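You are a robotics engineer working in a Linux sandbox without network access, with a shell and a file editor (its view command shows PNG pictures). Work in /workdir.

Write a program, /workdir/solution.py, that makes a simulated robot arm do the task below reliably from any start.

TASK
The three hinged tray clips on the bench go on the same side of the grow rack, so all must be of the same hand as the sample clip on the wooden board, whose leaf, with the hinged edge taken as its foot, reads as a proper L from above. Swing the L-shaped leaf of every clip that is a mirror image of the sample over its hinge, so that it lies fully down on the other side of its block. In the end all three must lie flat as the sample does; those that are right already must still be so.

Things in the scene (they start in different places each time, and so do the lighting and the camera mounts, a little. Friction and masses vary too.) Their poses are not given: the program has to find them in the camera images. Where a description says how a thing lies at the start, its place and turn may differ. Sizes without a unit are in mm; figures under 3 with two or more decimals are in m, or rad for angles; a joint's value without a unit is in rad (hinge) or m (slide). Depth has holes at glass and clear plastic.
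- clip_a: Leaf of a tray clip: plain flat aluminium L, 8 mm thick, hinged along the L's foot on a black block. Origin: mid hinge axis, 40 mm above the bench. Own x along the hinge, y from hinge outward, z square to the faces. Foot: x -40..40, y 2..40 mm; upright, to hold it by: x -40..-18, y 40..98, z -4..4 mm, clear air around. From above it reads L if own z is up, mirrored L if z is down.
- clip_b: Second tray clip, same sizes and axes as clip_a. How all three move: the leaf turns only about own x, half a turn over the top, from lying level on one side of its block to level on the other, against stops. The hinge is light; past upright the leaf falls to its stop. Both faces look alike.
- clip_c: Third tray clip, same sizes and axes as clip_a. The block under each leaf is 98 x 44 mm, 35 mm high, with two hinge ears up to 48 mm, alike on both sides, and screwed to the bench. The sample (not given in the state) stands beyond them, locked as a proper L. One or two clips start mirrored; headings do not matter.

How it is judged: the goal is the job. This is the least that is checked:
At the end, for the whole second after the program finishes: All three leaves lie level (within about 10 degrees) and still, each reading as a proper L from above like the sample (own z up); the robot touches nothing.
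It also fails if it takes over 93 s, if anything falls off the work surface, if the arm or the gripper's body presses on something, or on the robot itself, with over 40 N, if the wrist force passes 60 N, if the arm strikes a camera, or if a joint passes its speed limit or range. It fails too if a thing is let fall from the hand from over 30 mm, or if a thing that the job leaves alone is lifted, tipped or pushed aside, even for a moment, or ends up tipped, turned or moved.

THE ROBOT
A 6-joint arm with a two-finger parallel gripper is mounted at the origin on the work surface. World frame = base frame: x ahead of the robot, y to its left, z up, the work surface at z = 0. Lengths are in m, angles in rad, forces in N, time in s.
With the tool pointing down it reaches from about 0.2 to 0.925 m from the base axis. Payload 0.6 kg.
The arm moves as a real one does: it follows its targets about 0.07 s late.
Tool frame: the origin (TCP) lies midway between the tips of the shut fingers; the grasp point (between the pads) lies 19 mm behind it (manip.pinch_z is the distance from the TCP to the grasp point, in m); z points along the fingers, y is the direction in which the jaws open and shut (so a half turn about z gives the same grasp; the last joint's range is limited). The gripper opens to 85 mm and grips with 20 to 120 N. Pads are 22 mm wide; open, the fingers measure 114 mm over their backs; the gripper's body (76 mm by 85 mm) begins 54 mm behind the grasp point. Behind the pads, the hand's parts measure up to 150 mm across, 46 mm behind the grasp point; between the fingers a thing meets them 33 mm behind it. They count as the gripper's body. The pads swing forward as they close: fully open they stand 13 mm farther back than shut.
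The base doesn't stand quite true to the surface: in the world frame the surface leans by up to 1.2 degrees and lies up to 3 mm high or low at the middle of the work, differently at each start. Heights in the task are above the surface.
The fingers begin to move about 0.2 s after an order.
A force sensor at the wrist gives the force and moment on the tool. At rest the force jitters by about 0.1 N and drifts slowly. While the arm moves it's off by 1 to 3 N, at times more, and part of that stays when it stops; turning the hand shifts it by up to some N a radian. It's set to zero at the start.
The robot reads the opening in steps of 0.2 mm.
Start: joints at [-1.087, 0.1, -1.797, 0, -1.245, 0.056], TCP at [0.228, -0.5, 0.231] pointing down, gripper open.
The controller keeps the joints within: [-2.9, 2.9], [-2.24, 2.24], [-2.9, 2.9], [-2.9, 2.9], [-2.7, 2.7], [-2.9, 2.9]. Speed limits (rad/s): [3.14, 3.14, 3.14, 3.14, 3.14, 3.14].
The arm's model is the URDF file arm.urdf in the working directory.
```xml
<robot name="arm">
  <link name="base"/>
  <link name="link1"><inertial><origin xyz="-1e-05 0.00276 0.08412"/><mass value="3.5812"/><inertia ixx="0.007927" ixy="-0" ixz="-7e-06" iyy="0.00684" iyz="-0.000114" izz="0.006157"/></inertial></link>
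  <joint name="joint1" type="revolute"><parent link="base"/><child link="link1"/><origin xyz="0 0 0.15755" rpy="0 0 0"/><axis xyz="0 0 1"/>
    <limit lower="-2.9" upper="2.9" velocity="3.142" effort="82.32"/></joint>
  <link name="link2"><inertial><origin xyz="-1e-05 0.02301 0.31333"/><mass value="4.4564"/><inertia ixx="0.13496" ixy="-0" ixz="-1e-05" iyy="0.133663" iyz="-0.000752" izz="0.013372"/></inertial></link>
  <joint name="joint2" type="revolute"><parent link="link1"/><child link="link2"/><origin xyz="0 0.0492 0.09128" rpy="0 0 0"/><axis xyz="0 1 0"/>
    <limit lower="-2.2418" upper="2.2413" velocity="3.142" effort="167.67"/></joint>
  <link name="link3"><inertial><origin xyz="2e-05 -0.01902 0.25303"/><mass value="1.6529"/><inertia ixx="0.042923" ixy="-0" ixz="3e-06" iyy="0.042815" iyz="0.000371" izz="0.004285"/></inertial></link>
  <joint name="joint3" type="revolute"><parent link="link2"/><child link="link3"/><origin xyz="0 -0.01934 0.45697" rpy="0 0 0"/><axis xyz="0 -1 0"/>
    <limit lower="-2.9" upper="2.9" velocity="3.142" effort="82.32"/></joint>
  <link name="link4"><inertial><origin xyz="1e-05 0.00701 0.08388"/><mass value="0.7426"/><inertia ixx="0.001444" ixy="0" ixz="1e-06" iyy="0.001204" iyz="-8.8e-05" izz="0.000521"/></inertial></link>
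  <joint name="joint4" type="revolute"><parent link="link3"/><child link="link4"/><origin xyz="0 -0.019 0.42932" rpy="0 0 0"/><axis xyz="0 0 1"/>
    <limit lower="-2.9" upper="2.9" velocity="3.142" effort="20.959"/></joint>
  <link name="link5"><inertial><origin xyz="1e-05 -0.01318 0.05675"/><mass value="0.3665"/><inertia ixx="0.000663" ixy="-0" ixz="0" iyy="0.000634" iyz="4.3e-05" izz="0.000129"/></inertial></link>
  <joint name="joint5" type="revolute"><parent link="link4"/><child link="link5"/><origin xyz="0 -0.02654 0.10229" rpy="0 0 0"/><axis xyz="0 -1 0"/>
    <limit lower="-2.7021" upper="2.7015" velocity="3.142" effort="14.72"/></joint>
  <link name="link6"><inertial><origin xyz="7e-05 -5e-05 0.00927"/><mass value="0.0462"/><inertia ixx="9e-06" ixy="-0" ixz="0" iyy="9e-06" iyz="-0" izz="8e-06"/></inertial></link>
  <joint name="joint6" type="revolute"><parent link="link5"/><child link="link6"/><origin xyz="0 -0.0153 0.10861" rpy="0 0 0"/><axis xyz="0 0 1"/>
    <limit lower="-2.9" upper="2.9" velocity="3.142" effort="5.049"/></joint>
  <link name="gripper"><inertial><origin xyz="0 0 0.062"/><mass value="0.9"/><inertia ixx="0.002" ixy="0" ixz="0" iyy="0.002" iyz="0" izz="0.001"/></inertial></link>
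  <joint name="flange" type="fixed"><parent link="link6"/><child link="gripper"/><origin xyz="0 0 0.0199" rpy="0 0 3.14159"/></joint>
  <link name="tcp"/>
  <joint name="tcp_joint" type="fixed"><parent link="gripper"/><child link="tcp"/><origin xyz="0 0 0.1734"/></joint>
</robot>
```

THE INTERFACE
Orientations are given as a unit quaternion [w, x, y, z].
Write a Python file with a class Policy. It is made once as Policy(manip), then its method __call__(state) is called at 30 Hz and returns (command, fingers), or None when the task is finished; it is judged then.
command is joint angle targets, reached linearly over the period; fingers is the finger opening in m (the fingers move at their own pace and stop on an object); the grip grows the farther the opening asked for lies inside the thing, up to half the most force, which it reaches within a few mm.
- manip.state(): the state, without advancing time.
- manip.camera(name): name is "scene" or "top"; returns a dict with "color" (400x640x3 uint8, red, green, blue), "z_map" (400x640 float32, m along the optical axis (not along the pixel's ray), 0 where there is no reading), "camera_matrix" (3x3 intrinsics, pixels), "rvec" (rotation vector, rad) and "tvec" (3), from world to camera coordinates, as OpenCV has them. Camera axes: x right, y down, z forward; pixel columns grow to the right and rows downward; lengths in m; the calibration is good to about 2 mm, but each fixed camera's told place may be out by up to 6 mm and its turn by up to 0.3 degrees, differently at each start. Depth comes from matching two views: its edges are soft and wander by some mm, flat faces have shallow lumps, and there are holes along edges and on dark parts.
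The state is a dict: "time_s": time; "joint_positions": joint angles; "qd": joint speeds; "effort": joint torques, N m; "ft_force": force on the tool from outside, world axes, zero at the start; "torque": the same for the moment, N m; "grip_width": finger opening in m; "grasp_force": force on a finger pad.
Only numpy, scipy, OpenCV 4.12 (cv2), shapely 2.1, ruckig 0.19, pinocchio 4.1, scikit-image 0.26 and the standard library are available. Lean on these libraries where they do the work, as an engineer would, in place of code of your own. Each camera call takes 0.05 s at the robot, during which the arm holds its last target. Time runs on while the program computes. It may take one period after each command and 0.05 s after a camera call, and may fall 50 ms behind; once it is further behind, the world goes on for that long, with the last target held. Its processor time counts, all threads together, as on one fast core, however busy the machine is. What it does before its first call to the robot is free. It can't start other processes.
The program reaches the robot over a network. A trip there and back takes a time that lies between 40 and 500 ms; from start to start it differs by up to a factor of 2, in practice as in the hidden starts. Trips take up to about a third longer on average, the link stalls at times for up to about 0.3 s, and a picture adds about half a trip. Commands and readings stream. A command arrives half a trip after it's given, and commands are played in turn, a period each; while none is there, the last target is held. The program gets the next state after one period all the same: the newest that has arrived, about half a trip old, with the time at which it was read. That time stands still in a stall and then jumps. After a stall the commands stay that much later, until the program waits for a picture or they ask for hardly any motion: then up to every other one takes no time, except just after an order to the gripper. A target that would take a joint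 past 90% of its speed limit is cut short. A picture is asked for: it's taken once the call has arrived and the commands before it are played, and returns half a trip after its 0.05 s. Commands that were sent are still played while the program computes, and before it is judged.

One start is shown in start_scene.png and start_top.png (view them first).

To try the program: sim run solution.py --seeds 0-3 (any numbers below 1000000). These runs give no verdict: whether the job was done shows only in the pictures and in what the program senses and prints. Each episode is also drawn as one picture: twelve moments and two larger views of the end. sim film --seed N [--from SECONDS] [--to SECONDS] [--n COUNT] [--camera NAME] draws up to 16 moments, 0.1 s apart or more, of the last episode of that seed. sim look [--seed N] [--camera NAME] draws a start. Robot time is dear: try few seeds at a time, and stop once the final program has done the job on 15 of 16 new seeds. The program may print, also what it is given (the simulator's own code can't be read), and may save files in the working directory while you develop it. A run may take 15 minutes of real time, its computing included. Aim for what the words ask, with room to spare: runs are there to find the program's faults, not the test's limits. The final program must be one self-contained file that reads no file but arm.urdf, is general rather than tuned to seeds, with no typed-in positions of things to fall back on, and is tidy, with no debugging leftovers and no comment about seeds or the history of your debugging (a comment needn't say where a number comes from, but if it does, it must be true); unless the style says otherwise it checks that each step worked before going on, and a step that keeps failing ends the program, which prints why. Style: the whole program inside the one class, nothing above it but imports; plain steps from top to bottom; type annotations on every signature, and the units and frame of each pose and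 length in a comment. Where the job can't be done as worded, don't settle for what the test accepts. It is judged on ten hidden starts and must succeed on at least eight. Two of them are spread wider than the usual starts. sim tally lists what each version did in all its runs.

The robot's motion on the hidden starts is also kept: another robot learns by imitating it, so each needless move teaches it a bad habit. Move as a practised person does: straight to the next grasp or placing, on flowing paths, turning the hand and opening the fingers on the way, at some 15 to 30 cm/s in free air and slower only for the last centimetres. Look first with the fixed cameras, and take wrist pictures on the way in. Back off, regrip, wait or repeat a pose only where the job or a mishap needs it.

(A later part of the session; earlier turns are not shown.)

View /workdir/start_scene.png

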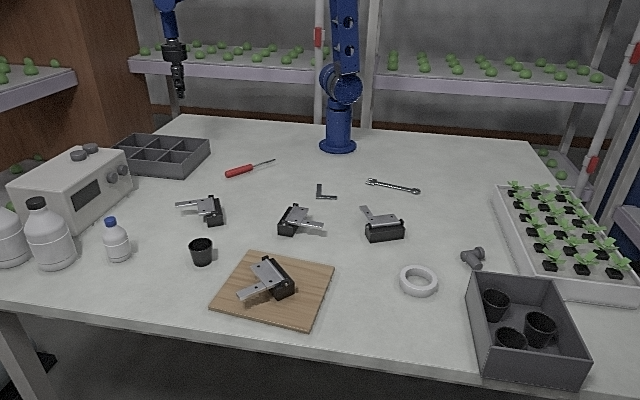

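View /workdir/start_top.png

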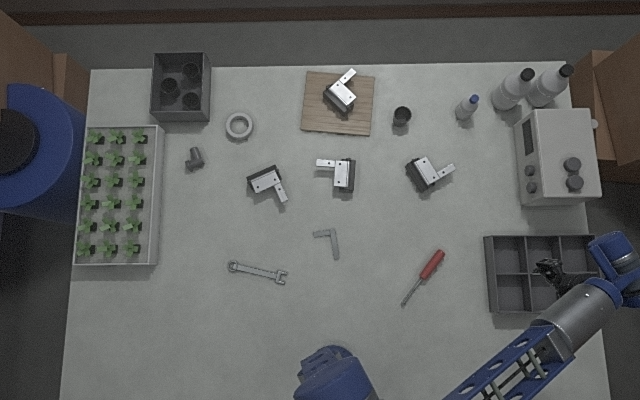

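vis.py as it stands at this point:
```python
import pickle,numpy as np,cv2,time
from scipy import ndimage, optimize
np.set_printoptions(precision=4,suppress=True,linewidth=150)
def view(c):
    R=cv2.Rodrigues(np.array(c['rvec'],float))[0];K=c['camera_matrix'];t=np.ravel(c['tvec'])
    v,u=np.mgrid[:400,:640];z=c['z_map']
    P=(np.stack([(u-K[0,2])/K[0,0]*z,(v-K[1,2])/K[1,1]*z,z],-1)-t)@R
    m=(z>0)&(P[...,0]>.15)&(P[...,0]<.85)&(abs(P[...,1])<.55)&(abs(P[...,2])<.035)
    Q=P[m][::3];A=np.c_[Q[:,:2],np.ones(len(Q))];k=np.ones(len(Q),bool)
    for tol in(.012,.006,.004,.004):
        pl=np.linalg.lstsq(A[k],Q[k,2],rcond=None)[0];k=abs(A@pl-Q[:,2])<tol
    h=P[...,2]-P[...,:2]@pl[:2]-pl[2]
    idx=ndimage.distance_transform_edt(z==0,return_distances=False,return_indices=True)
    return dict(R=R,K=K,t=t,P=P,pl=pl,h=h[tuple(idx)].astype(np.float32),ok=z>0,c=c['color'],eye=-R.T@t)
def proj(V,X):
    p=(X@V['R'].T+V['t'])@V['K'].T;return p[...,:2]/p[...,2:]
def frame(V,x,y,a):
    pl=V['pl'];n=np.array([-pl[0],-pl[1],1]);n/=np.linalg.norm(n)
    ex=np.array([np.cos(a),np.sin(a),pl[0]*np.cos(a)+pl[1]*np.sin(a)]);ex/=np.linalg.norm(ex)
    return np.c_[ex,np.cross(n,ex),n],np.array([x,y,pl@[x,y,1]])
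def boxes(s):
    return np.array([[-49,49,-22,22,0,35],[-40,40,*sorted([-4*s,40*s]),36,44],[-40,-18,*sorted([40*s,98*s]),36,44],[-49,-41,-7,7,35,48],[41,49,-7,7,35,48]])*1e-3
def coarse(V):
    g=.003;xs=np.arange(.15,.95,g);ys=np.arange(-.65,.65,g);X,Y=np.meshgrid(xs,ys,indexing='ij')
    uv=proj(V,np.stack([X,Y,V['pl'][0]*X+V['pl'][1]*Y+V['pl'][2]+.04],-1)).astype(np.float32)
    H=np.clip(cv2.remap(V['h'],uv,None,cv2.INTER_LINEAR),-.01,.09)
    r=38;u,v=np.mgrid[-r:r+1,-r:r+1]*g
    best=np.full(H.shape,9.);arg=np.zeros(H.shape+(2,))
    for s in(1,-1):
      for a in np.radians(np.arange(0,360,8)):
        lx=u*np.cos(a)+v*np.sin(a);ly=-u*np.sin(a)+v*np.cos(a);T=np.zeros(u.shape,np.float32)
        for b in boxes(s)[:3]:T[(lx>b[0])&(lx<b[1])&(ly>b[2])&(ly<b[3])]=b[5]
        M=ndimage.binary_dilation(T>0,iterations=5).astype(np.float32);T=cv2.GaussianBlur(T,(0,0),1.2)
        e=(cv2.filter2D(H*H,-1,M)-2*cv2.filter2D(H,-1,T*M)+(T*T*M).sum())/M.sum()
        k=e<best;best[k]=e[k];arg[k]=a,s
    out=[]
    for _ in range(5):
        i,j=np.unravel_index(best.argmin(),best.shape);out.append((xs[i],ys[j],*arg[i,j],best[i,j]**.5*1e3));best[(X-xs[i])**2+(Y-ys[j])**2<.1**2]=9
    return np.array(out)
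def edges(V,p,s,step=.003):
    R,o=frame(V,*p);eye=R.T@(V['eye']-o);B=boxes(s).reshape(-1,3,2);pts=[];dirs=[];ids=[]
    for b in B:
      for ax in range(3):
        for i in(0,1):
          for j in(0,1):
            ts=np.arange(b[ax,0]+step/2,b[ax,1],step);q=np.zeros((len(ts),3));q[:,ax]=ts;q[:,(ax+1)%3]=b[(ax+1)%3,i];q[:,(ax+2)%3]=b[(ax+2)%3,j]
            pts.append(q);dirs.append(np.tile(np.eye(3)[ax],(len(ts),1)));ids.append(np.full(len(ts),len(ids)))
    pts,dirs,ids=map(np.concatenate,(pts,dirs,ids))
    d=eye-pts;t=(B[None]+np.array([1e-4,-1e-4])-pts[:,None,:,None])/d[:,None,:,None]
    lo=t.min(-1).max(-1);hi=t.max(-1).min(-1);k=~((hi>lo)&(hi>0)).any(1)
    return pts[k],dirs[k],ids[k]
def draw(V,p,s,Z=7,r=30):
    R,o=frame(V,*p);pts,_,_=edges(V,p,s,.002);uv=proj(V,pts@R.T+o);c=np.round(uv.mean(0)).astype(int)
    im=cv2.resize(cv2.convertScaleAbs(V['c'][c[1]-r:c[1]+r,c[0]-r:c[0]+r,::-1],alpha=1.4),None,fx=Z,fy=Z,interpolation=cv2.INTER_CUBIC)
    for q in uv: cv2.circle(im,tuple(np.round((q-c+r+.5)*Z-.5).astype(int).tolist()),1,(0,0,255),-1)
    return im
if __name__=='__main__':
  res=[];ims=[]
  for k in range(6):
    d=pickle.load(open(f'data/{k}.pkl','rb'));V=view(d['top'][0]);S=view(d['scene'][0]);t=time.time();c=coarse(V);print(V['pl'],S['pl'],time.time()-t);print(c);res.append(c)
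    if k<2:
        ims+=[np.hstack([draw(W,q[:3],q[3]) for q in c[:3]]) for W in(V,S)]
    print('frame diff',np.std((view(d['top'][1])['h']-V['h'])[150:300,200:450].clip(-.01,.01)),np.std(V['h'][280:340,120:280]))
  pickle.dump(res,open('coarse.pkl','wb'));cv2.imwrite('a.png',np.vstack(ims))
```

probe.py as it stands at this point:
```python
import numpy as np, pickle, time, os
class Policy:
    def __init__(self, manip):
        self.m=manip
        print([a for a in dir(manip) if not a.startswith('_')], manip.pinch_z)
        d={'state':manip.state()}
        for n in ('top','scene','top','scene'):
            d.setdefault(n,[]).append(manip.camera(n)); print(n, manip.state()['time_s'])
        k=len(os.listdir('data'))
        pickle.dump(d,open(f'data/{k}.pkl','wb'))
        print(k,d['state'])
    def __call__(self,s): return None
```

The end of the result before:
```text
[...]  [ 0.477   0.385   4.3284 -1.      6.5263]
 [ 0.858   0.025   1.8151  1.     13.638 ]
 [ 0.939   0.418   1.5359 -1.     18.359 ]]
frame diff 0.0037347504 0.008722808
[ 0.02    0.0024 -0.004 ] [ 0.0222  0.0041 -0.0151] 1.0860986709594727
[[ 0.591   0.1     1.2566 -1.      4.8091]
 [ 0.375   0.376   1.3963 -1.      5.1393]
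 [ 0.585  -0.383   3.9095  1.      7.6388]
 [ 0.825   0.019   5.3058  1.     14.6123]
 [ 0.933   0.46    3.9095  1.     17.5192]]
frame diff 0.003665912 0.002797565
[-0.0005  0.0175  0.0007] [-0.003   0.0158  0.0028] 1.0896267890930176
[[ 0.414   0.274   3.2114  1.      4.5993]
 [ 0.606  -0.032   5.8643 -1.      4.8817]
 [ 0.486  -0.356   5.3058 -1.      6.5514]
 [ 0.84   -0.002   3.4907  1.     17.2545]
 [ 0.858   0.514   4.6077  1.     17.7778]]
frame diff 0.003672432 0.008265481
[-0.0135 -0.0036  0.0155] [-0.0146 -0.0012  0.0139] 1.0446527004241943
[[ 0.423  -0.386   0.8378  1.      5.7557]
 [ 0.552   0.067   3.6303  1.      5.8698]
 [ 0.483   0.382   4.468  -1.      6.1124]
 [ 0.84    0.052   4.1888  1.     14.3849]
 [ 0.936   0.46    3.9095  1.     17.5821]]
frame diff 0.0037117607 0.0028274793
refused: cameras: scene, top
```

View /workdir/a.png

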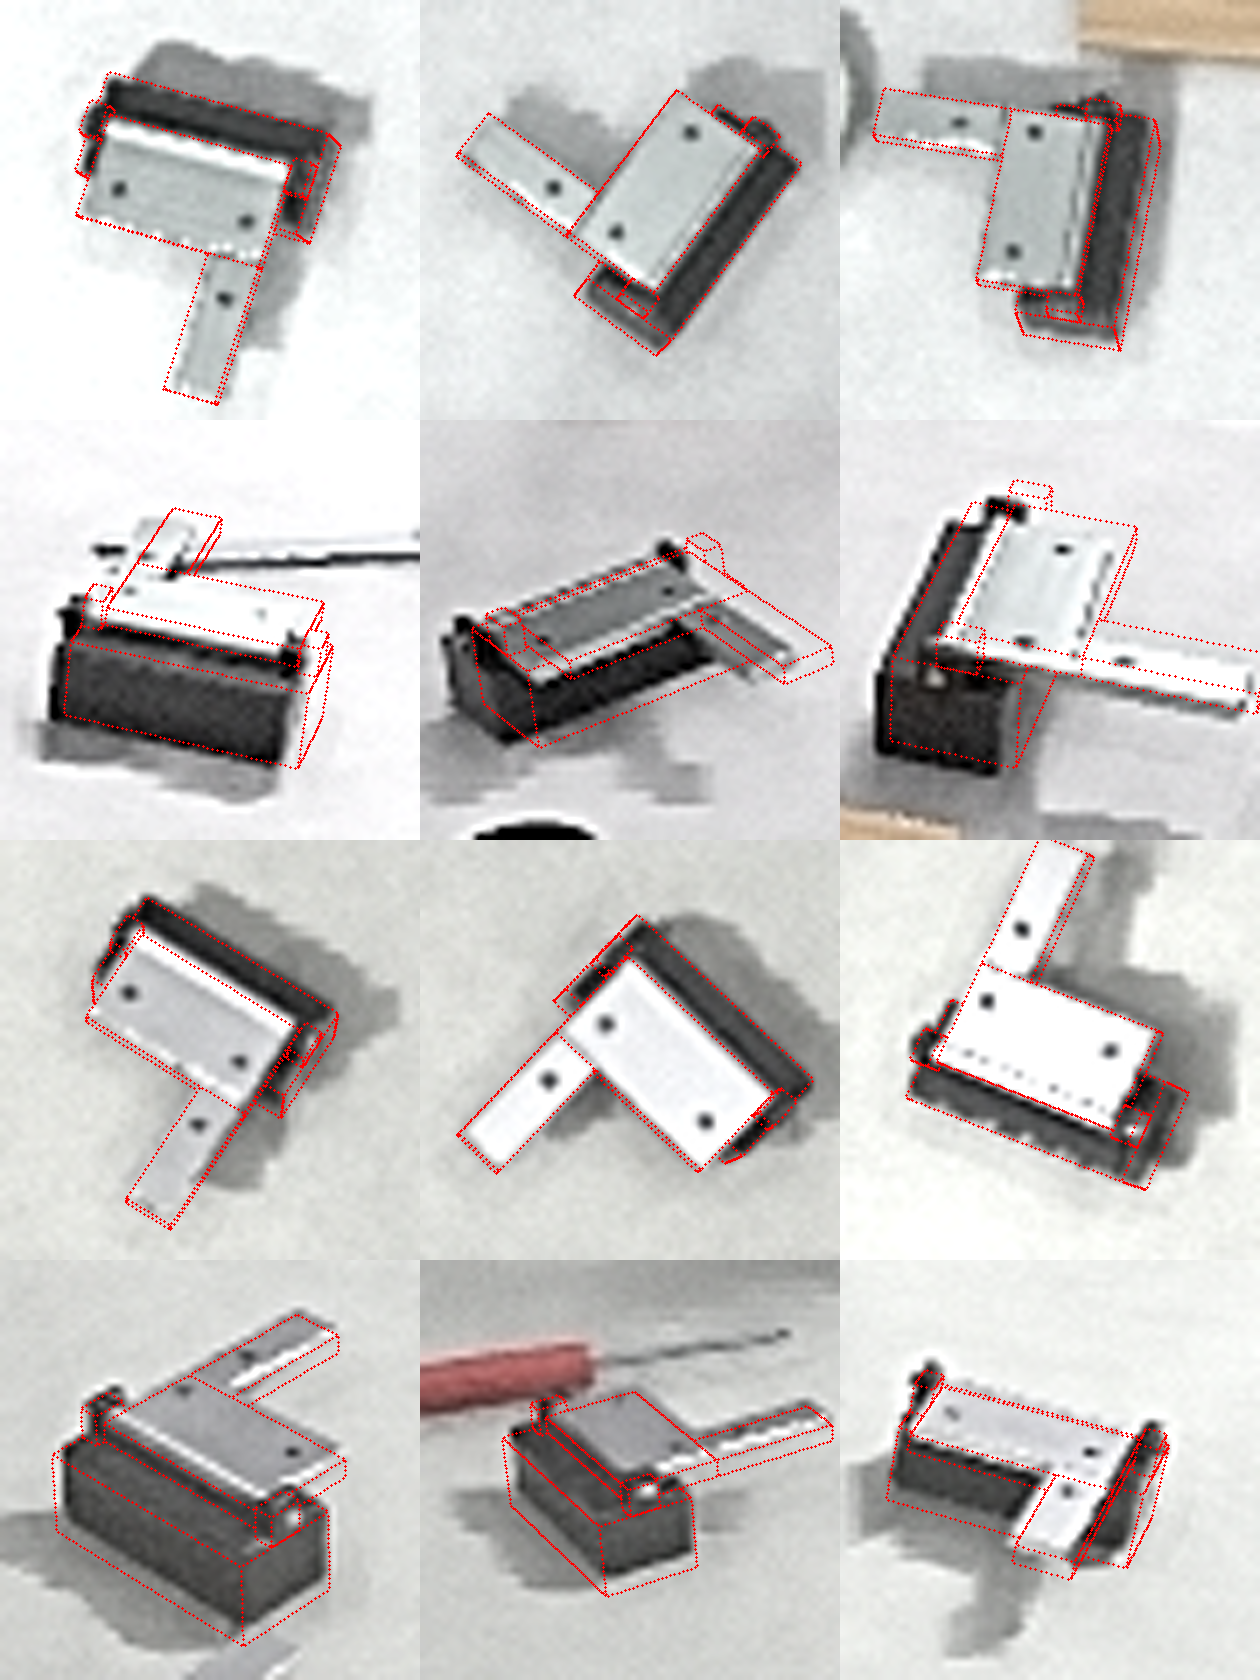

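```bash
cd /workdir; cat > vis2.py <<'E'
from vis import *
def refine(V,p,s,span,aspan,w=(1,0)):
    if 'G' not in V:
        V['G']=ndimage.gaussian_filter(np.sqrt(V['c'].mean(2)),.5);V['Hs']=ndimage.gaussian_filter(V['h'],.7)
    pts,dirs,ids=edges(V,p,s);R,o=frame(V,*p)
    t=proj(V,(pts+dirs*1e-3)@R.T+o)-proj(V,pts@R.T+o);L=np.linalg.norm(t,axis=1);n=t[:,::-1]*[1,-1]/L[:,None]*.6
    def sc(q,w):
        R,o=frame(V,q[0]*1e-3,q[1]*1e-3,np.radians(q[2]));uv=proj(V,pts@R.T+o);r=0
        for I,k in zip((V['G'],V['Hs']),w):
          if k:
            g=ndimage.map_coordinates(I,(uv+n).T[::-1],order=1)-ndimage.map_coordinates(I,(uv-n).T[::-1],order=1)
            r-=k*np.abs(np.bincount(ids,g*L)).sum()
        return r
    q0=np.array([p[0]*1e3,p[1]*1e3,np.degrees(p[2])])
    c=[q0+[a,b,e] for a in span for b in span for e in aspan];q=min(c,key=lambda q:sc(q,(1,400)))
    r=optimize.minimize(sc,q,args=(w,),method='Nelder-Mead',options=dict(initial_simplex=np.vstack([q,q+np.eye(3)*1.5]),xatol=.03,fatol=.05))
    return np.array([r.x[0]*1e-3,r.x[1]*1e-3,np.radians(r.x[2])])
if __name__=='__main__':
  res=pickle.load(open('coarse.pkl','rb'));ims=[]
  for w in((1,0),(0,1),(1,200)):
   D=[]
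   for k in range(6):
    d=pickle.load(open(f'data/{k}.pkl','rb'));V=view(d['top'][0]);S=view(d['scene'][0]);V2=view(d['top'][1]);a=[];b=[]
    for q in res[k][:3]:
        t=time.time()
        p=refine(V,q[:3],q[3],(-2,0,2),(-4,-2,0,2,4),w);p2=refine(V2,p,q[3],(0,),(0,),w);r=refine(S,p,q[3],np.arange(-21,22,3),(0,),w)
        D.append(np.r_[(r-p)*[1e3,1e3,57.3],(p2-p)*[1e3,1e3,57.3]])
        if w==(1,0):print(k,p,D[-1].round(1),time.time()-t)
        a.append(draw(V,p,q[3]));b.append(draw(S,r,q[3]))
    if w==(1,0) and k in(2,4): ims+=[np.hstack(a),np.hstack(b)]
   D=np.array(D);print(w,D.mean(0),D.std(0),(D.reshape(6,3,6)-D.reshape(6,3,6).mean(1,keepdims=True)).std((0,1)))
  cv2.imwrite('a.png',np.vstack(ims))
  out=[]
  for k in(0,3):
    d=pickle.load(open(f'data/{k}.pkl','rb'))
    row=[]
    for n,(y0,y1,x0,x1) in (('scene',(0,170,290,400)),('scene',(0,170,120,230)),('top',(230,400,520,630)),('top',(230,400,270,380))):
        V=view(d[n][0]);z=d[n][0]['z_map'][y0:y1,x0:x1];h=cv2.applyColorMap(((z*1500)%256).astype(np.uint8),cv2.COLORMAP_TURBO);h[z==0]=0
        row.append(np.vstack([cv2.resize(i,None,fx=3.5,fy=3.5,interpolation=cv2.INTER_NEAREST) for i in (cv2.convertScaleAbs(V['c'][y0:y1,x0:x1,::-1],alpha=1.5),h)]))
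    out.append(np.hstack(row))
  cv2.imwrite('b.png',out[0])
E
python vis2.py
```

View /workdir/a.png

View /workdir/b.png

```text
0 [0.423  0.2526 1.2792] [ 6.4 -8.4  2.3 -0.   0.  -0. ] 0.09130287170410156
0 [ 0.5196 -0.2548  5.5959] [  4.3 -12.9   0.7   0.   -0.   -0. ] 0.05901312828063965
0 [0.6538 0.117  2.9728] [ 6.1 -8.2 -0.6 -0.   0.1  0.2] 0.05654740333557129
1 [ 0.6398 -0.025   0.982 ] [-10.2  -0.3  -1.7   0.   -0.   -0. ] 0.09084963798522949
1 [ 0.4018 -0.2353  3.8976] [-12.6  -1.7  -0.8  -0.1   0.1  -0.1] 0.058390140533447266
1 [0.4204 0.3841 4.3238] [-10.3  -1.   -0.6   0.   -0.   -0.1] 0.05833864212036133
2 [ 0.463  -0.2829  5.1818] [-11.8   1.6   0.2   0.1   0.    0.1] 0.08958029747009277
2 [0.6271 0.0404 3.0775] [-5.9  3.1  0.3  0.   0.  -0. ] 0.055663347244262695
2 [0.482  0.3905 4.3816] [-11.    3.3   0.7   0.1  -0.   -0. ] 0.05878591537475586
3 [0.5952 0.1016 1.2108] [ 1.4  4.8  1.3  0.  -0.   0. ] 0.08951020240783691
3 [0.3774 0.3758 1.4702] [-1.1  4.9 -0.7  0.   0.   0. ] 0.05813860893249512
3 [ 0.5883 -0.3869  3.9544] [ 3.2  1.2 -0.2 -0.4 -0.1  0.2] 0.05832219123840332
4 [0.4124 0.2774 3.2331] [ 0.6 -3.6 -0.9 -0.2  0.   0.3] 0.0855875015258789
4 [ 0.606  -0.033   5.8281] [ 3.5 -0.9  0.7  0.1 -0.   0.1] 0.05861663818359375
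4 [ 0.4878 -0.356   5.2997] [ 2.3 -6.3  0.2  0.2 -0.  -0.3] 0.05715179443359375
5 [ 0.4271 -0.3854  0.8849] [ 1.6 -5.8 -2.2  0.   0.2  0.1] 0.08688735961914062
5 [0.5555 0.0692 3.5636] [ 2.7  0.4  0.7  0.1  0.1 -0.2] 0.05594968795776367
5 [0.4819 0.3817 4.4593] [ 1.1  4.2  0.1  0.   0.  -0.1] 0.05730247497558594
(1, 0) [-1.6591 -1.4179 -0.0315 -0.0013  0.0151  0.0133] [6.4847 4.9894 1.0395 0.1203 0.0667 0.1313] [1.5357 2.2585 0.858  0.1071 0.0501 0.1212]
(0, 1) [1.3446 0.7069 0.6715 0.3047 0.1335 0.3327] [5.7211 4.8174 2.0292 1.3762 1.3667 1.0389] [2.4998 1.9342 1.8895 1.3002 1.2555 0.8243]
(1, 200) [-1.5629 -1.1071 -0.0372 -0.0129  0.0547  0.0591] [6.3502 4.8215 1.0336 0.2403 0.2295 0.275 ] [1.5399 2.1815 0.8437 0.2263 0.2231 0.2522]
```

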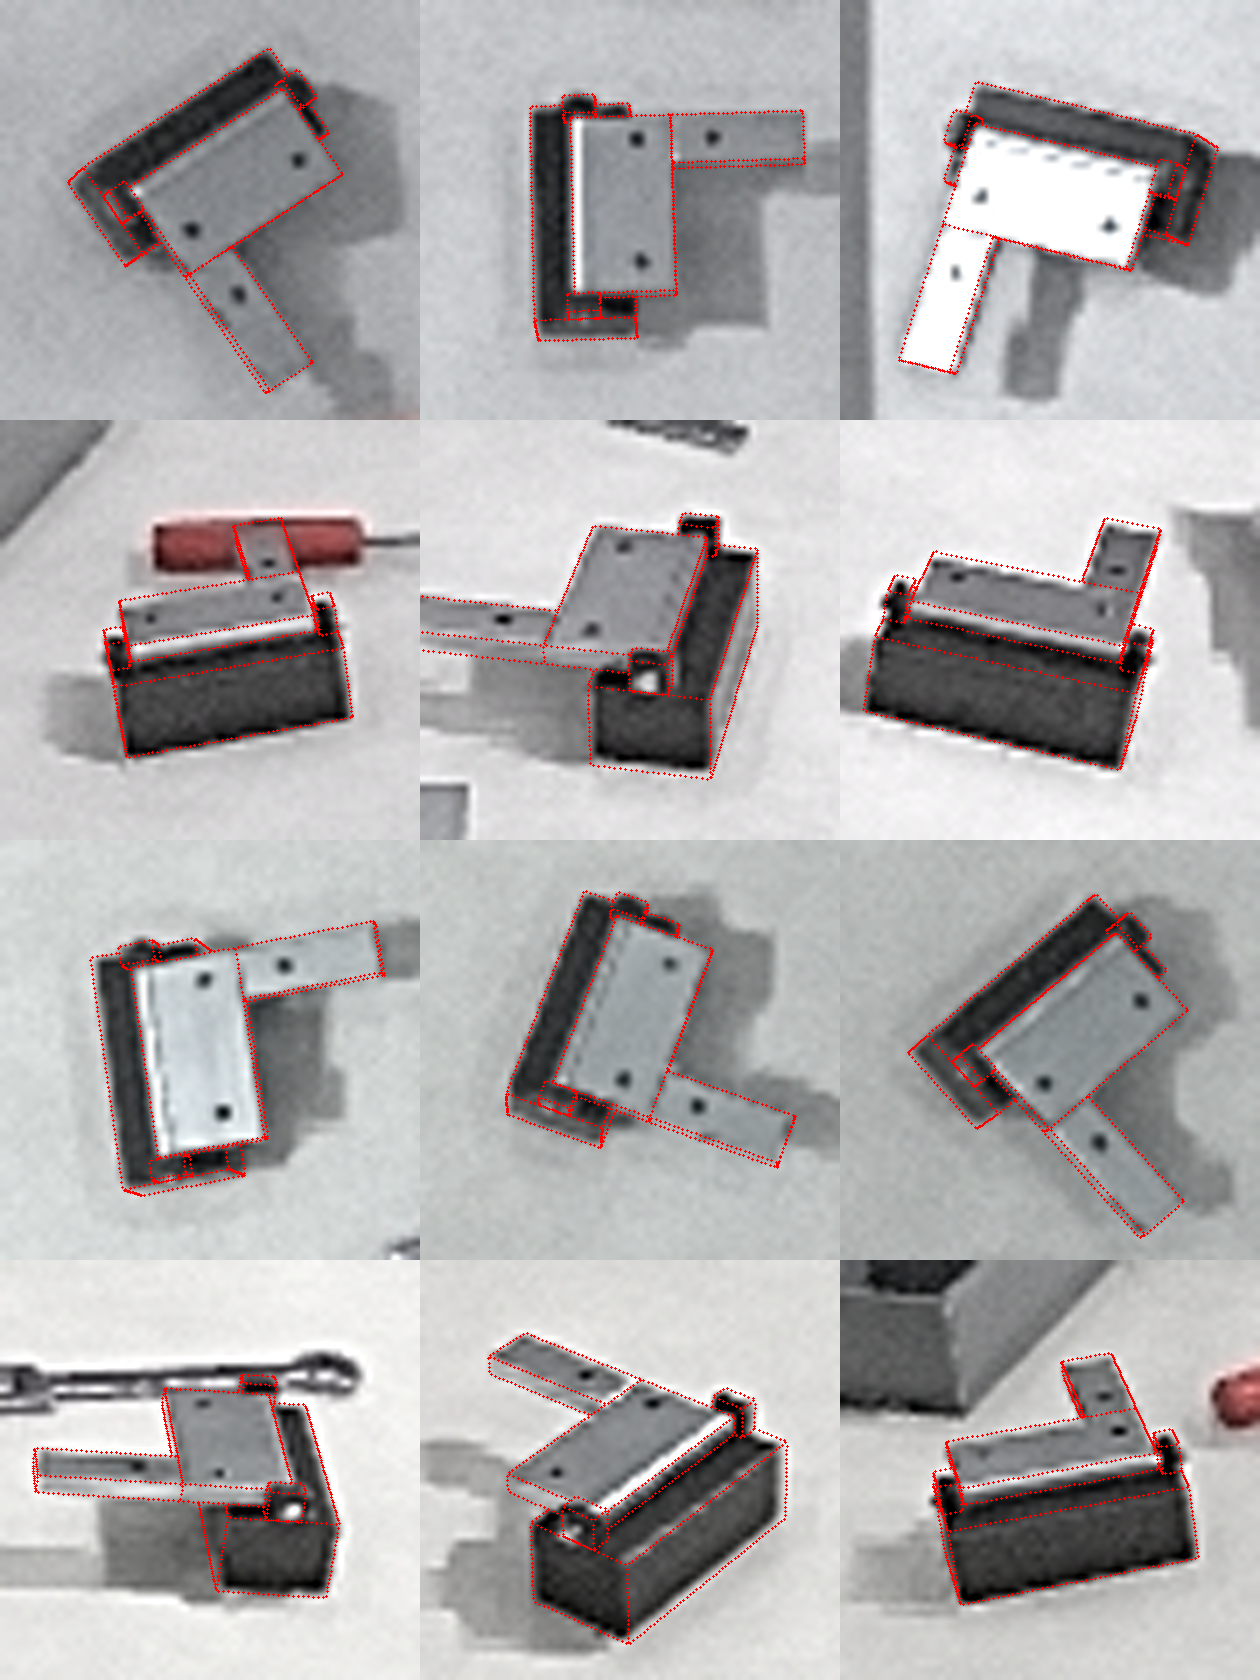

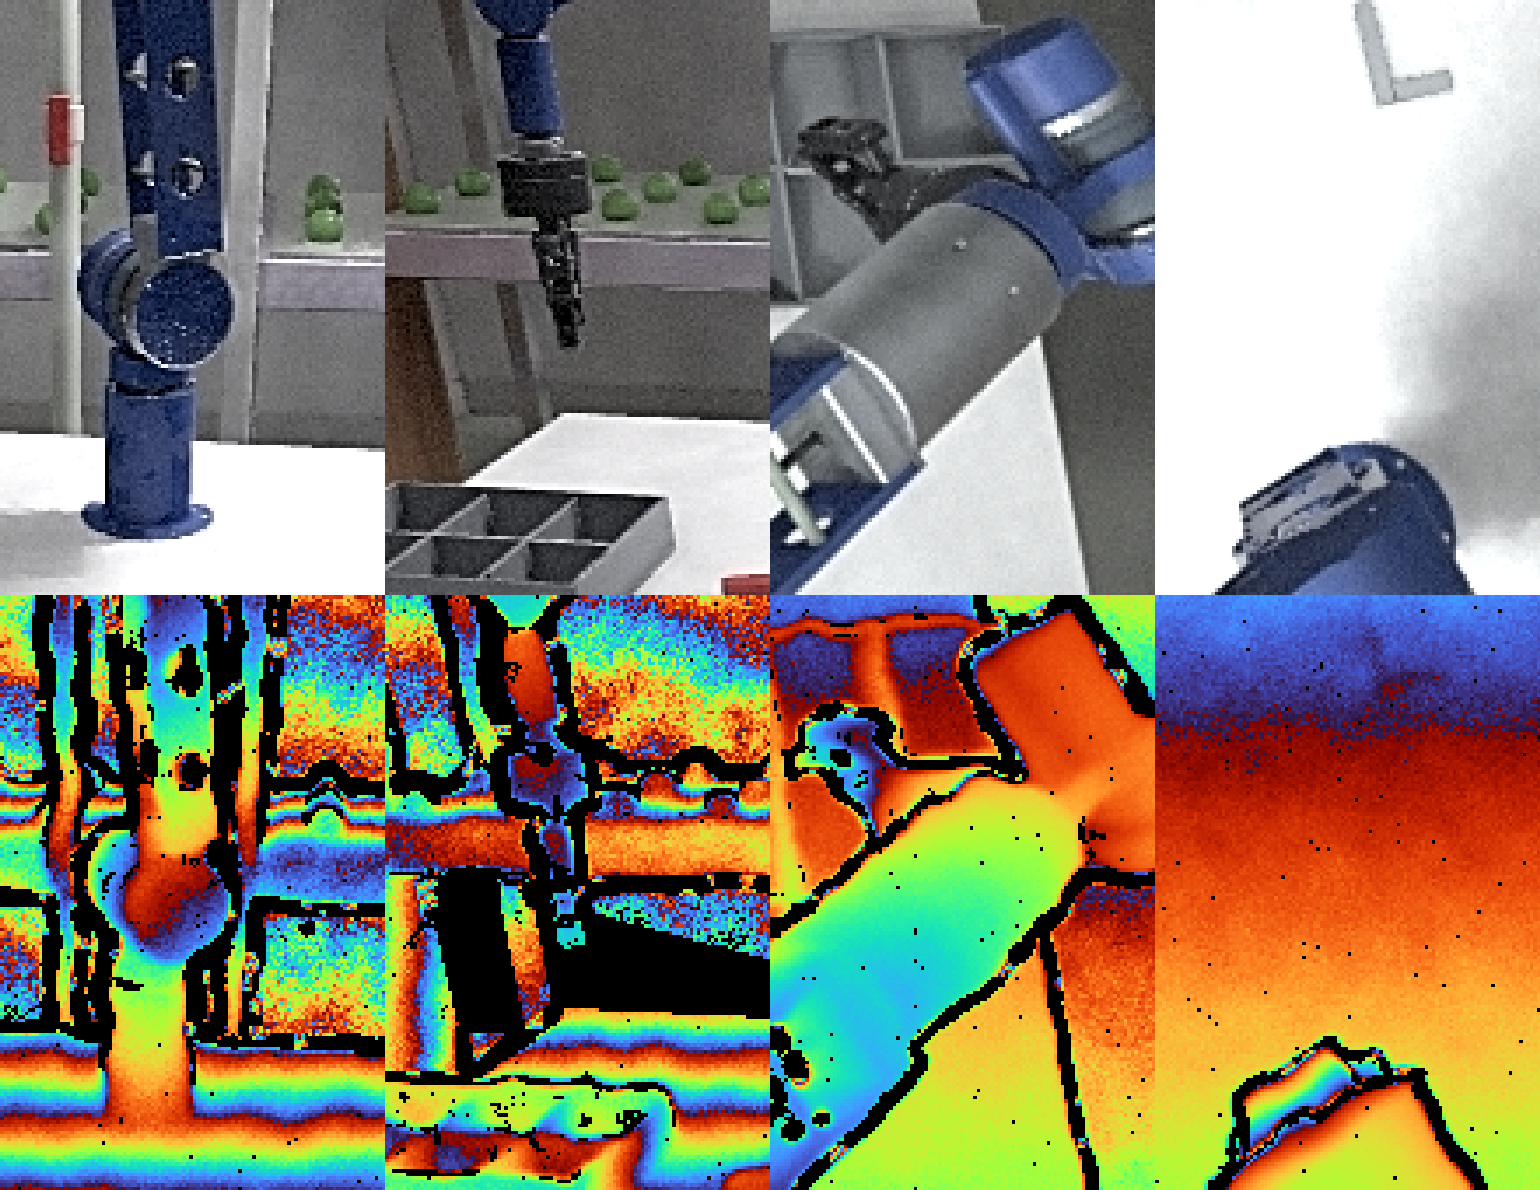

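```bash
cd /workdir; cat > exp.py <<'E'
import numpy as np, pickle, cv2, pinocchio as pin
from scipy import ndimage, optimize
E
sed -n '/^def view/,/^def draw/p' vis.py | sed '$d' >> exp.py; sed -n '/^def refine/,/^if __name/p' vis2.py | sed '$d' >> exp.py
cat >> exp.py <<'E'
class Policy:
    def __init__(s,manip):
        s.m=manip;s.M=pin.buildModelFromUrdf('arm.urdf');s.D=s.M.createData();s.f=s.M.getFrameId('tcp')
        s.s=manip.state();s.q=np.array(s.s['joint_positions']);s.g=s.run();s.log=[];s.tag=''
    def fk(s,q):
        pin.framesForwardKinematics(s.M,s.D,q);return s.D.oMf[s.f].copy()
    def ik(s,p,R):
        for _ in range(5):
            T=s.fk(s.q);e=np.r_[p-T.translation,pin.log3(R@T.rotation.T)]
            s.q=s.q+np.linalg.solve(pin.computeFrameJacobian(s.M,s.D,s.q,s.f,pin.LOCAL_WORLD_ALIGNED),e)
        return s.q.copy()
    def __call__(s,st):
        s.s=st;r=next(s.g,None)
        if r is None: pickle.dump((s.log,s.info),open(f'log_{s.info[1][0]*1000:.0f}.pkl','wb'));print(s.info);return None
        s.log.append(dict(st,tag=s.tag,w=r[1],cmd=s.fk(r[0]).translation,pos=s.fk(np.array(st['joint_positions'])).translation));return r
    def go(s,p,R,T,w,tag):
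        s.tag=tag;A=s.fk(s.q);n=int(T*30);rv=pin.log3(R@A.rotation.T)
        for i in range(1,n+1):
            u=i/n;u=u**3*(10-15*u+6*u*u);yield s.ik(A.translation+(p-A.translation)*u,pin.exp3(rv*u)@A.rotation),w
    def run(s):
        V=view(s.m.camera('top'));S=view(s.m.camera('scene'));q=[c for c in coarse(V)[:3] if c[3]<0][0]
        p=refine(V,q[:3],-1,(-2,0,2),(-4,-2,0,2,4));r=refine(S,p,-1,np.arange(-21,22,3),(0,))
        V['pl']=(V['pl']+S['pl'])/2;C,o=frame(V,*(p+r)/2);s.info=C,o,p-r
        R0=s.fk(s.q).rotation;y=C[:,0]*np.sign(C[:,0]@R0[:,1]);R=np.c_[np.cross(y,-C[:,2]),y,-C[:,2]]
        P=lambda a,dx=0,dz=0:o+C@[-.029+dx,-.078*np.cos(a),.04+.078*np.sin(a)-.013+dz]
        yield from s.go(P(0,0,.15),R,3,.05,'over');yield from s.go(P(0),R,1.5,.05,'down');yield from s.go(P(0),R,.7,.05,'wait')
        f0=np.array(s.s['ft_force']);F=lambda:(s.s['ft_force']-f0)@C[:,0];dx=0
        for w in(.036,.032,.029,.026,.024,.022,.021,.020,.019):
            yield from s.go(P(0,dx),R,.8,w,f'w{w}')
            while abs(F())>6:
                dx+=np.sign(F())*.001;yield from s.go(P(0,dx),R,.2,w,f'dx{dx:.4f}');yield from s.go(P(0,dx),R,.6,w,f'dx{dx:.4f}')
        for d in(.001,.002,0,-.001,-.002,0):
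            yield from s.go(P(0,dx+d),R,.2,w,f'd{d}');yield from s.go(P(0,dx+d),R,.6,w,f'd{d}')
        n=150
        for i in range(1,n+1):
            s.tag=f'swing{(i-1)//10}';u=i/n;a=np.pi*(.5-.5*np.cos(np.pi*u));dx+=F()*.00001;yield s.ik(P(a,dx),R),w
        yield from s.go(P(a,dx),R,.7,w,'end');yield from s.go(P(a,dx),R,.8,.05,'open');yield from s.go(P(a,dx,.1),R,1,.05,'up')
E
cat > show.py <<'E'
import pickle,sys,numpy as np
np.set_printoptions(precision=1,suppress=True,linewidth=170)
for f in sys.argv[1:]:
    L,(C,o,d)=pickle.load(open(f,'rb'));print(f)
    for a,b in zip(L,L[1:]+[dict(tag='')]):
        if a['tag']!=b['tag']:print(f"{a['tag']:10s} t{a['time_s']:.2f} w{a['w']*1e3:.1f} {a['grip_width']*1e3:.1f} g{a['grasp_force']:.1f}",a['ft_force']@C,(a['cmd']-o)@C*1e3,(a['pos']-o)@C*1e3,a['torque']@C*100)
E
sim run exp.py --seeds 0-1; python show.py log_*; ls pics
```

```text
seed 0: ran (28.23 s, 1.28 s of it while the program computed)
  peaks (forces smoothed over 0.04 s; joint_speed as a share of its limit): {'wrist_N': 18.0, 'joint_speed': 0.16}
  printed:
    (array([[-0.7323858 ,  0.6808796 ,  0.00374335],
           [-0.68085952, -0.73229013, -0.01347173],
           [-0.00643141, -0.0124152 ,  0.99990225]]), array([ 0.39548008, -0.23610863,  0.00175443]), array([0.01264938, 0.00169042, 0.01408214]))
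seed 1: ran (29.6 s, 1.22 s of it while the program computed)
  peaks (forces smoothed over 0.04 s; joint_speed as a share of its limit): {'wrist_N': 50.7, 'joint_speed': 0.43}
  printed:
    (array([[-9.84754180e-01, -1.73132092e-01,  1.68666410e-02],
           [ 1.73107326e-01, -9.84898613e-01, -2.92855501e-03],
           [ 1.71189581e-02,  3.58323273e-05,  9.99853459e-01]]), array([ 0.65687428,  0.11288456, -0.00461934]), array([-0.00612007,  0.00820958,  0.01037152]))
seed 0 drawn, picture: /workdir/pics/film_8_0.png
seed 1 drawn, picture: /workdir/pics/film_8_1.png
2 run
log_395.pkl
over       t4.84 w50.0 50.1 g0.0 [ 0.4 -0.4 -0.1] [-29. -78. 177.] [-25.7 -76.4 177.9] [-1.3 -0.8  0. ]
down       t6.34 w50.0 50.1 g0.0 [ 0.8 -0.7  0.1] [-29. -78.  27.] [-28.6 -78.8  36.4] [-0.4 -0.5  0.6]
wait       t7.05 w50.0 50.1 g0.0 [ 0.3 -0.7  0.1] [-29. -78.  27.] [-29. -78.  27.] [-2.  -1.   0.1]
w0.036     t7.82 w36.0 36.0 g0.0 [ 0.1 -0.8 -0. ] [-29. -78.  27.] [-29. -78.  27.] [-2.4 -0.7  0.6]
w0.032     t8.64 w32.0 32.0 g0.0 [ 0.2 -0.7  0. ] [-29. -78.  27.] [-29. -78.  27.] [-1.3 -1.4  0.5]
w0.029     t9.43 w29.0 29.0 g0.0 [ 0.2 -0.6  0.1] [-29. -78.  27.] [-29. -78.  27.] [-1.5 -1.4  0.4]
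w0.026     t10.22 w26.0 26.0 g0.0 [ 0.3 -0.6  0.2] [-29. -78.  27.] [-29. -78.  27.] [-1.2 -0.9  0.6]
w0.024     t11.03 w24.0 24.1 g0.0 [ 0.2 -0.7  0.2] [-29. -78.  27.] [-29. -78.  27.] [-1.  -0.6  0.9]
w0.022     t11.85 w22.0 22.1 g1.2 [-2.1 -1.2  2. ] [-29. -78.  27.] [-29.9 -78.1  27. ] [-11.1  43.3   0.1]
w0.021     t12.64 w21.0 21.6 g22.4 [-2.2 -1.4  3.8] [-29. -78.  27.] [-29.9 -78.1  27. ] [-14.7  43.6  -0.8]
w0.02      t13.43 w20.0 20.8 g44.6 [-2.1 -1.7  4.5] [-29. -78.  27.] [-29.9 -78.1  27.1] [-19.5  40.4  -2.2]
w0.019     t14.24 w19.0 20.6 g59.5 [-1.9 -2.   5.1] [-29. -78.  27.] [-29.9 -78.1  27.1] [-23.9  39.7  -0.6]
d0.001     t15.03 w19.0 20.6 g59.2 [-6.1 -2.9  1.8] [-28. -78.  27.] [-29.8 -78.1  27.2] [-42.4 115.4  -6.2]
d0.002     t15.84 w19.0 20.6 g59.1 [-9.  -3.2  0.7] [-27. -78.  27.] [-29.7 -78.1  27.3] [-48.8 167.8  -4.7]
d0         t16.64 w19.0 20.6 g59.2 [-5.  -1.9  1.9] [-29. -78.  27.] [-29.8 -78.1  27.2] [-24.6 102.   -4. ]
d-0.001    t17.43 w19.0 20.6 g59.7 [-2.6 -3.1  5.3] [-30. -78.  27.] [-29.9 -78.1  27.1] [-45.8  64.3  -4.2]
d-0.002    t18.24 w19.0 20.6 g59.8 [ 1.1 -2.5  6.4] [-31. -78.  27.] [-30.  -78.   27.1] [-34.2   0.3  -7.4]
d0         t19.04 w19.0 20.6 g59.8 [-4.9 -4.9  6.1] [-29. -78.  27.] [-29.8 -78.   27.1] [-74.  104.5  -8.5]
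swing0     t19.38 w19.0 20.6 g59.8 [-4.9 -5.   6.3] [-29.5 -78.   29.7] [-29.8 -78.1  27.1] [-74.8 104.2  -8.2]
swing1     t19.72 w19.0 20.6 g58.8 [-4.8  1.3 -4.3] [-30.1 -77.3  37.6] [-29.8 -78.1  28.8] [  4.2 109.5  -4.9]
swing2     t20.04 w19.0 20.6 g59.0 [ -2.6   5.  -10.1] [-30.5 -74.5  50.1] [-29.8 -77.7  35.9] [33.5 60.5 -5.6]
swing3     t20.38 w19.0 20.6 g59.2 [ -2.6   5.3 -11.3] [-30.7 -67.7  65.7] [-29.8 -75.6  48. ] [23.2 49.1 -4. ]
swing4     t20.71 w19.0 20.6 g60.2 [ -3.6   1.7 -13.2] [-31.1 -55.2  82.2] [-29.7 -70.1  63.1] [-34.7  68.7  -2.7]
swing5     t21.04 w19.0 20.6 g64.0 [ 1.2 -6.6 -9.6] [-31.2 -36.4  96. ] [-29.9 -57.5  81.4] [-184.4   -7.    -3.4]
swing6     t21.38 w19.0 20.6 g70.3 [ -0.3 -14.1  -1.1] [-31.3 -12.7 104. ] [-30.  -39.4  96.1] [-323.7   10.5   -1.7]
swing7     t21.71 w19.0 20.6 g76.6 [  3.4 -15.3   9.7] [-31.2  12.7 104. ] [-30.3 -15.3 105.7] [-366.1  -52.1   -0.8]
swing8     t22.04 w19.0 20.6 g79.0 [  3.  -11.7  13.8] [-31.   36.4  96. ] [-30.4  12.9 107.5] [-301.6  -53.6    1.3]
swing9     t22.35 w19.0 20.6 g79.4 [ 2.5 -7.6 13.2] [-30.7  55.2  82.2] [-30.6  37.1 101.6] [-225.5  -47.7    2.7]
swing10    t22.70 w19.0 20.6 g78.9 [ 2.3 -5.2 13.8] [-30.5  67.7  65.7] [-30.7  51.3  94.3] [-172.   -44.2    2.8]
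swing11    t23.04 w19.0 20.6 g77.3 [ 2.9 -0.3 12.7] [-30.3  74.5  50.1] [-30.8  69.6  79.1] [-82.1 -36.1   1.4]
swing12    t23.33 w19.0 20.6 g76.3 [ 1.7  2.8 12.5] [-30.1  77.3  37.6] [-30.9  79.8  65.6] [-18.1 -30.7  -1.1]
swing13    t23.68 w19.0 20.6 g75.6 [ 3.1  5.5 12.2] [-29.9  78.   29.7] [-31.   86.9  51.4] [ 46.5 -32.9   0.7]
swing14    t24.03 w19.0 20.6 g75.3 [ 2.3  8.8 10.5] [-29.8  78.   27. ] [-31.1  90.1  41.6] [ 90.9 -35.2  -1.9]
end        t24.70 w19.0 20.6 g75.2 [ 1.9  9.9 10.4] [-29.8  78.   27. ] [-31.1  91.3  36.7] [109.2 -32.   -1.9]
open       t25.54 w50.0 50.1 g0.0 [ 0.4 -0.3  0.1] [-29.8  78.   27. ] [-29.4  79.3  27.9] [-1.9 -1.8  0.1]
up         t26.52 w50.0 50.1 g0.0 [-0.7 -1.4 -1.2] [-29.8  78.  127. ] [-30.6  77.7  83.1] [-1.4 -0.9  0.3]
log_657.pkl
over       t4.72 w50.0 50.1 g0.0 [-0.3  0.2  0. ] [-29. -78. 177.] [-23.8 -69.2 177.8] [-3.2  1.8 -0.3]
down       t6.26 w50.0 50.1 g0.0 [ 0.4 -0.6  0.5] [-29. -78.  27.] [-28.7 -77.9  35.3] [ 0.7  1.3 -1.2]
wait       t6.92 w50.0 50.1 g0.0 [ 0.1 -0.2  0.1] [-29. -78.  27.] [-29.1 -78.1  27.2] [ 0.   1.5 -0. ]
w0.036     t7.74 w36.0 36.0 g0.0 [0.1 0.  0.3] [-29. -78.  27.] [-29.  -78.   27.1] [0.8 0.9 0.2]
w0.032     t8.52 w32.0 32.0 g0.0 [0.3 0.1 0.3] [-29. -78.  27.] [-29.  -78.   27.1] [0.6 1.5 0.1]
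w0.029     t9.35 w29.0 29.0 g1.3 [-2.3  2.   0.7] [-29. -78.  27.] [-29.7 -78.1  27.2] [30.5 46.8 -5.3]
w0.026     t10.15 w26.0 26.0 g2.7 [-5.   0.5 -0.3] [-29. -78.  27.] [-31.1 -78.2  27.6] [ 4.8 97.8 -6.2]
w0.024     t10.92 w24.0 24.1 g3.6 [-7.1  0.6 -0.3] [-29. -78.  27.] [-32.  -78.2  28. ] [  7.6 129.7  -7.7]
dx-0.0010  t11.73 w24.0 24.1 g2.7 [-5.4  0.7 -0.3] [-30. -78.  27.] [-32.1 -78.2  27.7] [ 8.5 98.6 -5.3]
w0.022     t12.56 w22.0 22.1 g4.0 [-6.6  0.3  0. ] [-30. -78.  27.] [-33.  -78.2  28.1] [  4.5 127.   -8.9]
dx-0.0020  t13.35 w22.0 22.1 g3.9 [-5.   0.6  0.2] [-31. -78.  27.] [-33.1 -78.2  27.7] [11.  95.9 -9.2]
w0.021     t14.15 w21.0 21.6 g23.8 [-4.7  0.9  0.7] [-31. -78.  27.] [-33.  -78.2  27.7] [ 16.7  92.2 -28.4]
w0.02      t14.96 w20.0 21.1 g46.8 [-4.8  0.7  1. ] [-31. -78.  27.] [-33.  -78.2  27.8] [ 15.4  97.6 -29.5]
w0.019     t15.76 w19.0 20.6 g60.2 [-4.5  0.9  1.4] [-31. -78.  27.] [-33.  -78.2  27.8] [ 17.8  94.2 -30.8]
d0.001     t16.56 w19.0 20.6 g60.2 [-5.4  0.2  1.2] [-30. -78.  27.] [-33.  -78.2  27.8] [  5.2 108.1 -27.2]
d0.002     t17.35 w19.0 20.6 g60.1 [-7.4 -0.9  0.2] [-29. -78.  27.] [-33.  -78.2  28. ] [-16.1 137.5 -23.8]
d0         t18.15 w19.0 20.6 g60.2 [-4.5  0.5  1.2] [-31. -78.  27.] [-33.  -78.2  27.8] [ 14.   94.4 -26.8]
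d-0.001    t18.94 w19.0 20.6 g60.4 [-4.9  1.   2.8] [-32. -78.  27.] [-33.  -78.2  27.7] [ 19.2 106.7 -30. ]
d-0.002    t19.75 w19.0 20.6 g60.8 [-2.2  1.3  5.4] [-33. -78.  27.] [-33.1 -78.2  27.6] [ 24.   61.3 -33.7]
d0         t20.55 w19.0 20.6 g60.7 [-5.4 -0.5  4.4] [-31. -78.  27.] [-33.  -78.2  27.7] [ -6.1 110.6 -29.3]
swing0     t20.88 w19.0 20.6 g60.7 [-5.4 -0.5  4.4] [-31.6 -78.   29.7] [-33.  -78.2  27.7] [ -6.8 110.7 -28.8]
swing1     t21.23 w19.0 20.6 g59.8 [-8.3 -1.1 -2.6] [-32.3 -77.3  37.6] [-32.9 -78.2  28.8] [-41.5 168.4 -23.9]
swing2     t21.53 w19.0 20.6 g59.1 [-9.9 -2.8 -8. ] [-33.3 -74.5  50.1] [-32.8 -78.   33.8] [-112.   205.9  -23.7]
swing3     t21.85 w19.0 20.6 g59.4 [-8.9 -3.5 -6.9] [-34.3 -67.7  65.7] [-32.8 -76.3  45.4] [-135.1  161.9  -30.3]
swing4     t22.21 w19.0 20.6 g60.6 [-7.  -6.4 -6.8] [-35.  -55.2  82.2] [-32.8 -70.7  62.2] [-183.1  117.3  -32.7]
swing5     t22.55 w19.0 20.6 g63.3 [-3.5 -9.4 -5.3] [-35.5 -36.4  96. ] [-32.8 -60.   79.6] [-247.4   54.7  -36. ]
swing6     t22.89 w19.0 20.6 g66.7 [ -0.9 -14.2   0.5] [-35.8 -12.7 104. ] [-32.9 -43.7  95.1] [-331.5   -9.   -38.2]
swing7     t23.23 w19.0 20.6 g70.4 [  4.6 -16.4  12.4] [-35.6  12.7 104. ] [-33.1 -22.9 105.9] [-390.7 -118.   -30. ]
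swing8     t23.55 w19.0 20.8 g74.4 [ 13.1 -13.8  30.2] [-34.6  36.4  96. ] [-33.4   0.9 110.5] [-357.9 -251.3  -11.8]
swing9     t23.88 w19.0 20.8 g79.4 [19.9 -1.5 45.4] [-33.   55.2  82.2] [-33.6  29.5 106.5] [-136.8 -374.4    5. ]
swing10    t24.23 w19.0 20.8 g81.4 [16.5 14.3 39.6] [-31.1  67.7  65.7] [-33.2  58.1  91.3] [ 142.1 -274.6    7.6]
swing11    t24.56 w19.0 20.8 g80.5 [ 8.8 21.7 28.6] [-30.   74.5  50.1] [-32.8  76.3  71.7] [ 284.1 -128.1   -0.8]
swing12    t24.89 w19.0 20.8 g79.6 [ 2.6 25.4 21.3] [-29.6  77.3  37.6] [-32.5  85.6  54.1] [347.1 -37.9  -4.9]
swing13    t25.23 w19.0 20.8 g79.1 [-0.1 27.4 17. ] [-29.6  78.   29.7] [-32.3  89.6  40.6] [384.1  15.1  -7.8]
swing14    t25.56 w19.0 20.8 g78.9 [-2.  28.3 13.4] [-29.7  78.   27. ] [-32.3  90.9  32.3] [398.9  41.5  -9. ]
end        t26.25 w19.0 20.8 g78.9 [-2.1 28.2 13.1] [-29.7  78.   27. ] [-32.2  91.2  29.6] [398.8  45.8  -8.3]
open       t27.06 w50.0 50.1 g0.0 [ 0.5 -0.2  0. ] [-29.7  78.   27. ] [-27.8  77.   25.5] [-0.4  1.1 -0.7]
up         t28.04 w50.0 50.1 g0.0 [-0.2 -0.3  0.3] [-29.7  78.  127. ] [-30.3  77.7 109.3] [ 0.5  1.4 -0.3]
film_8_0.png
film_8_1.png
```

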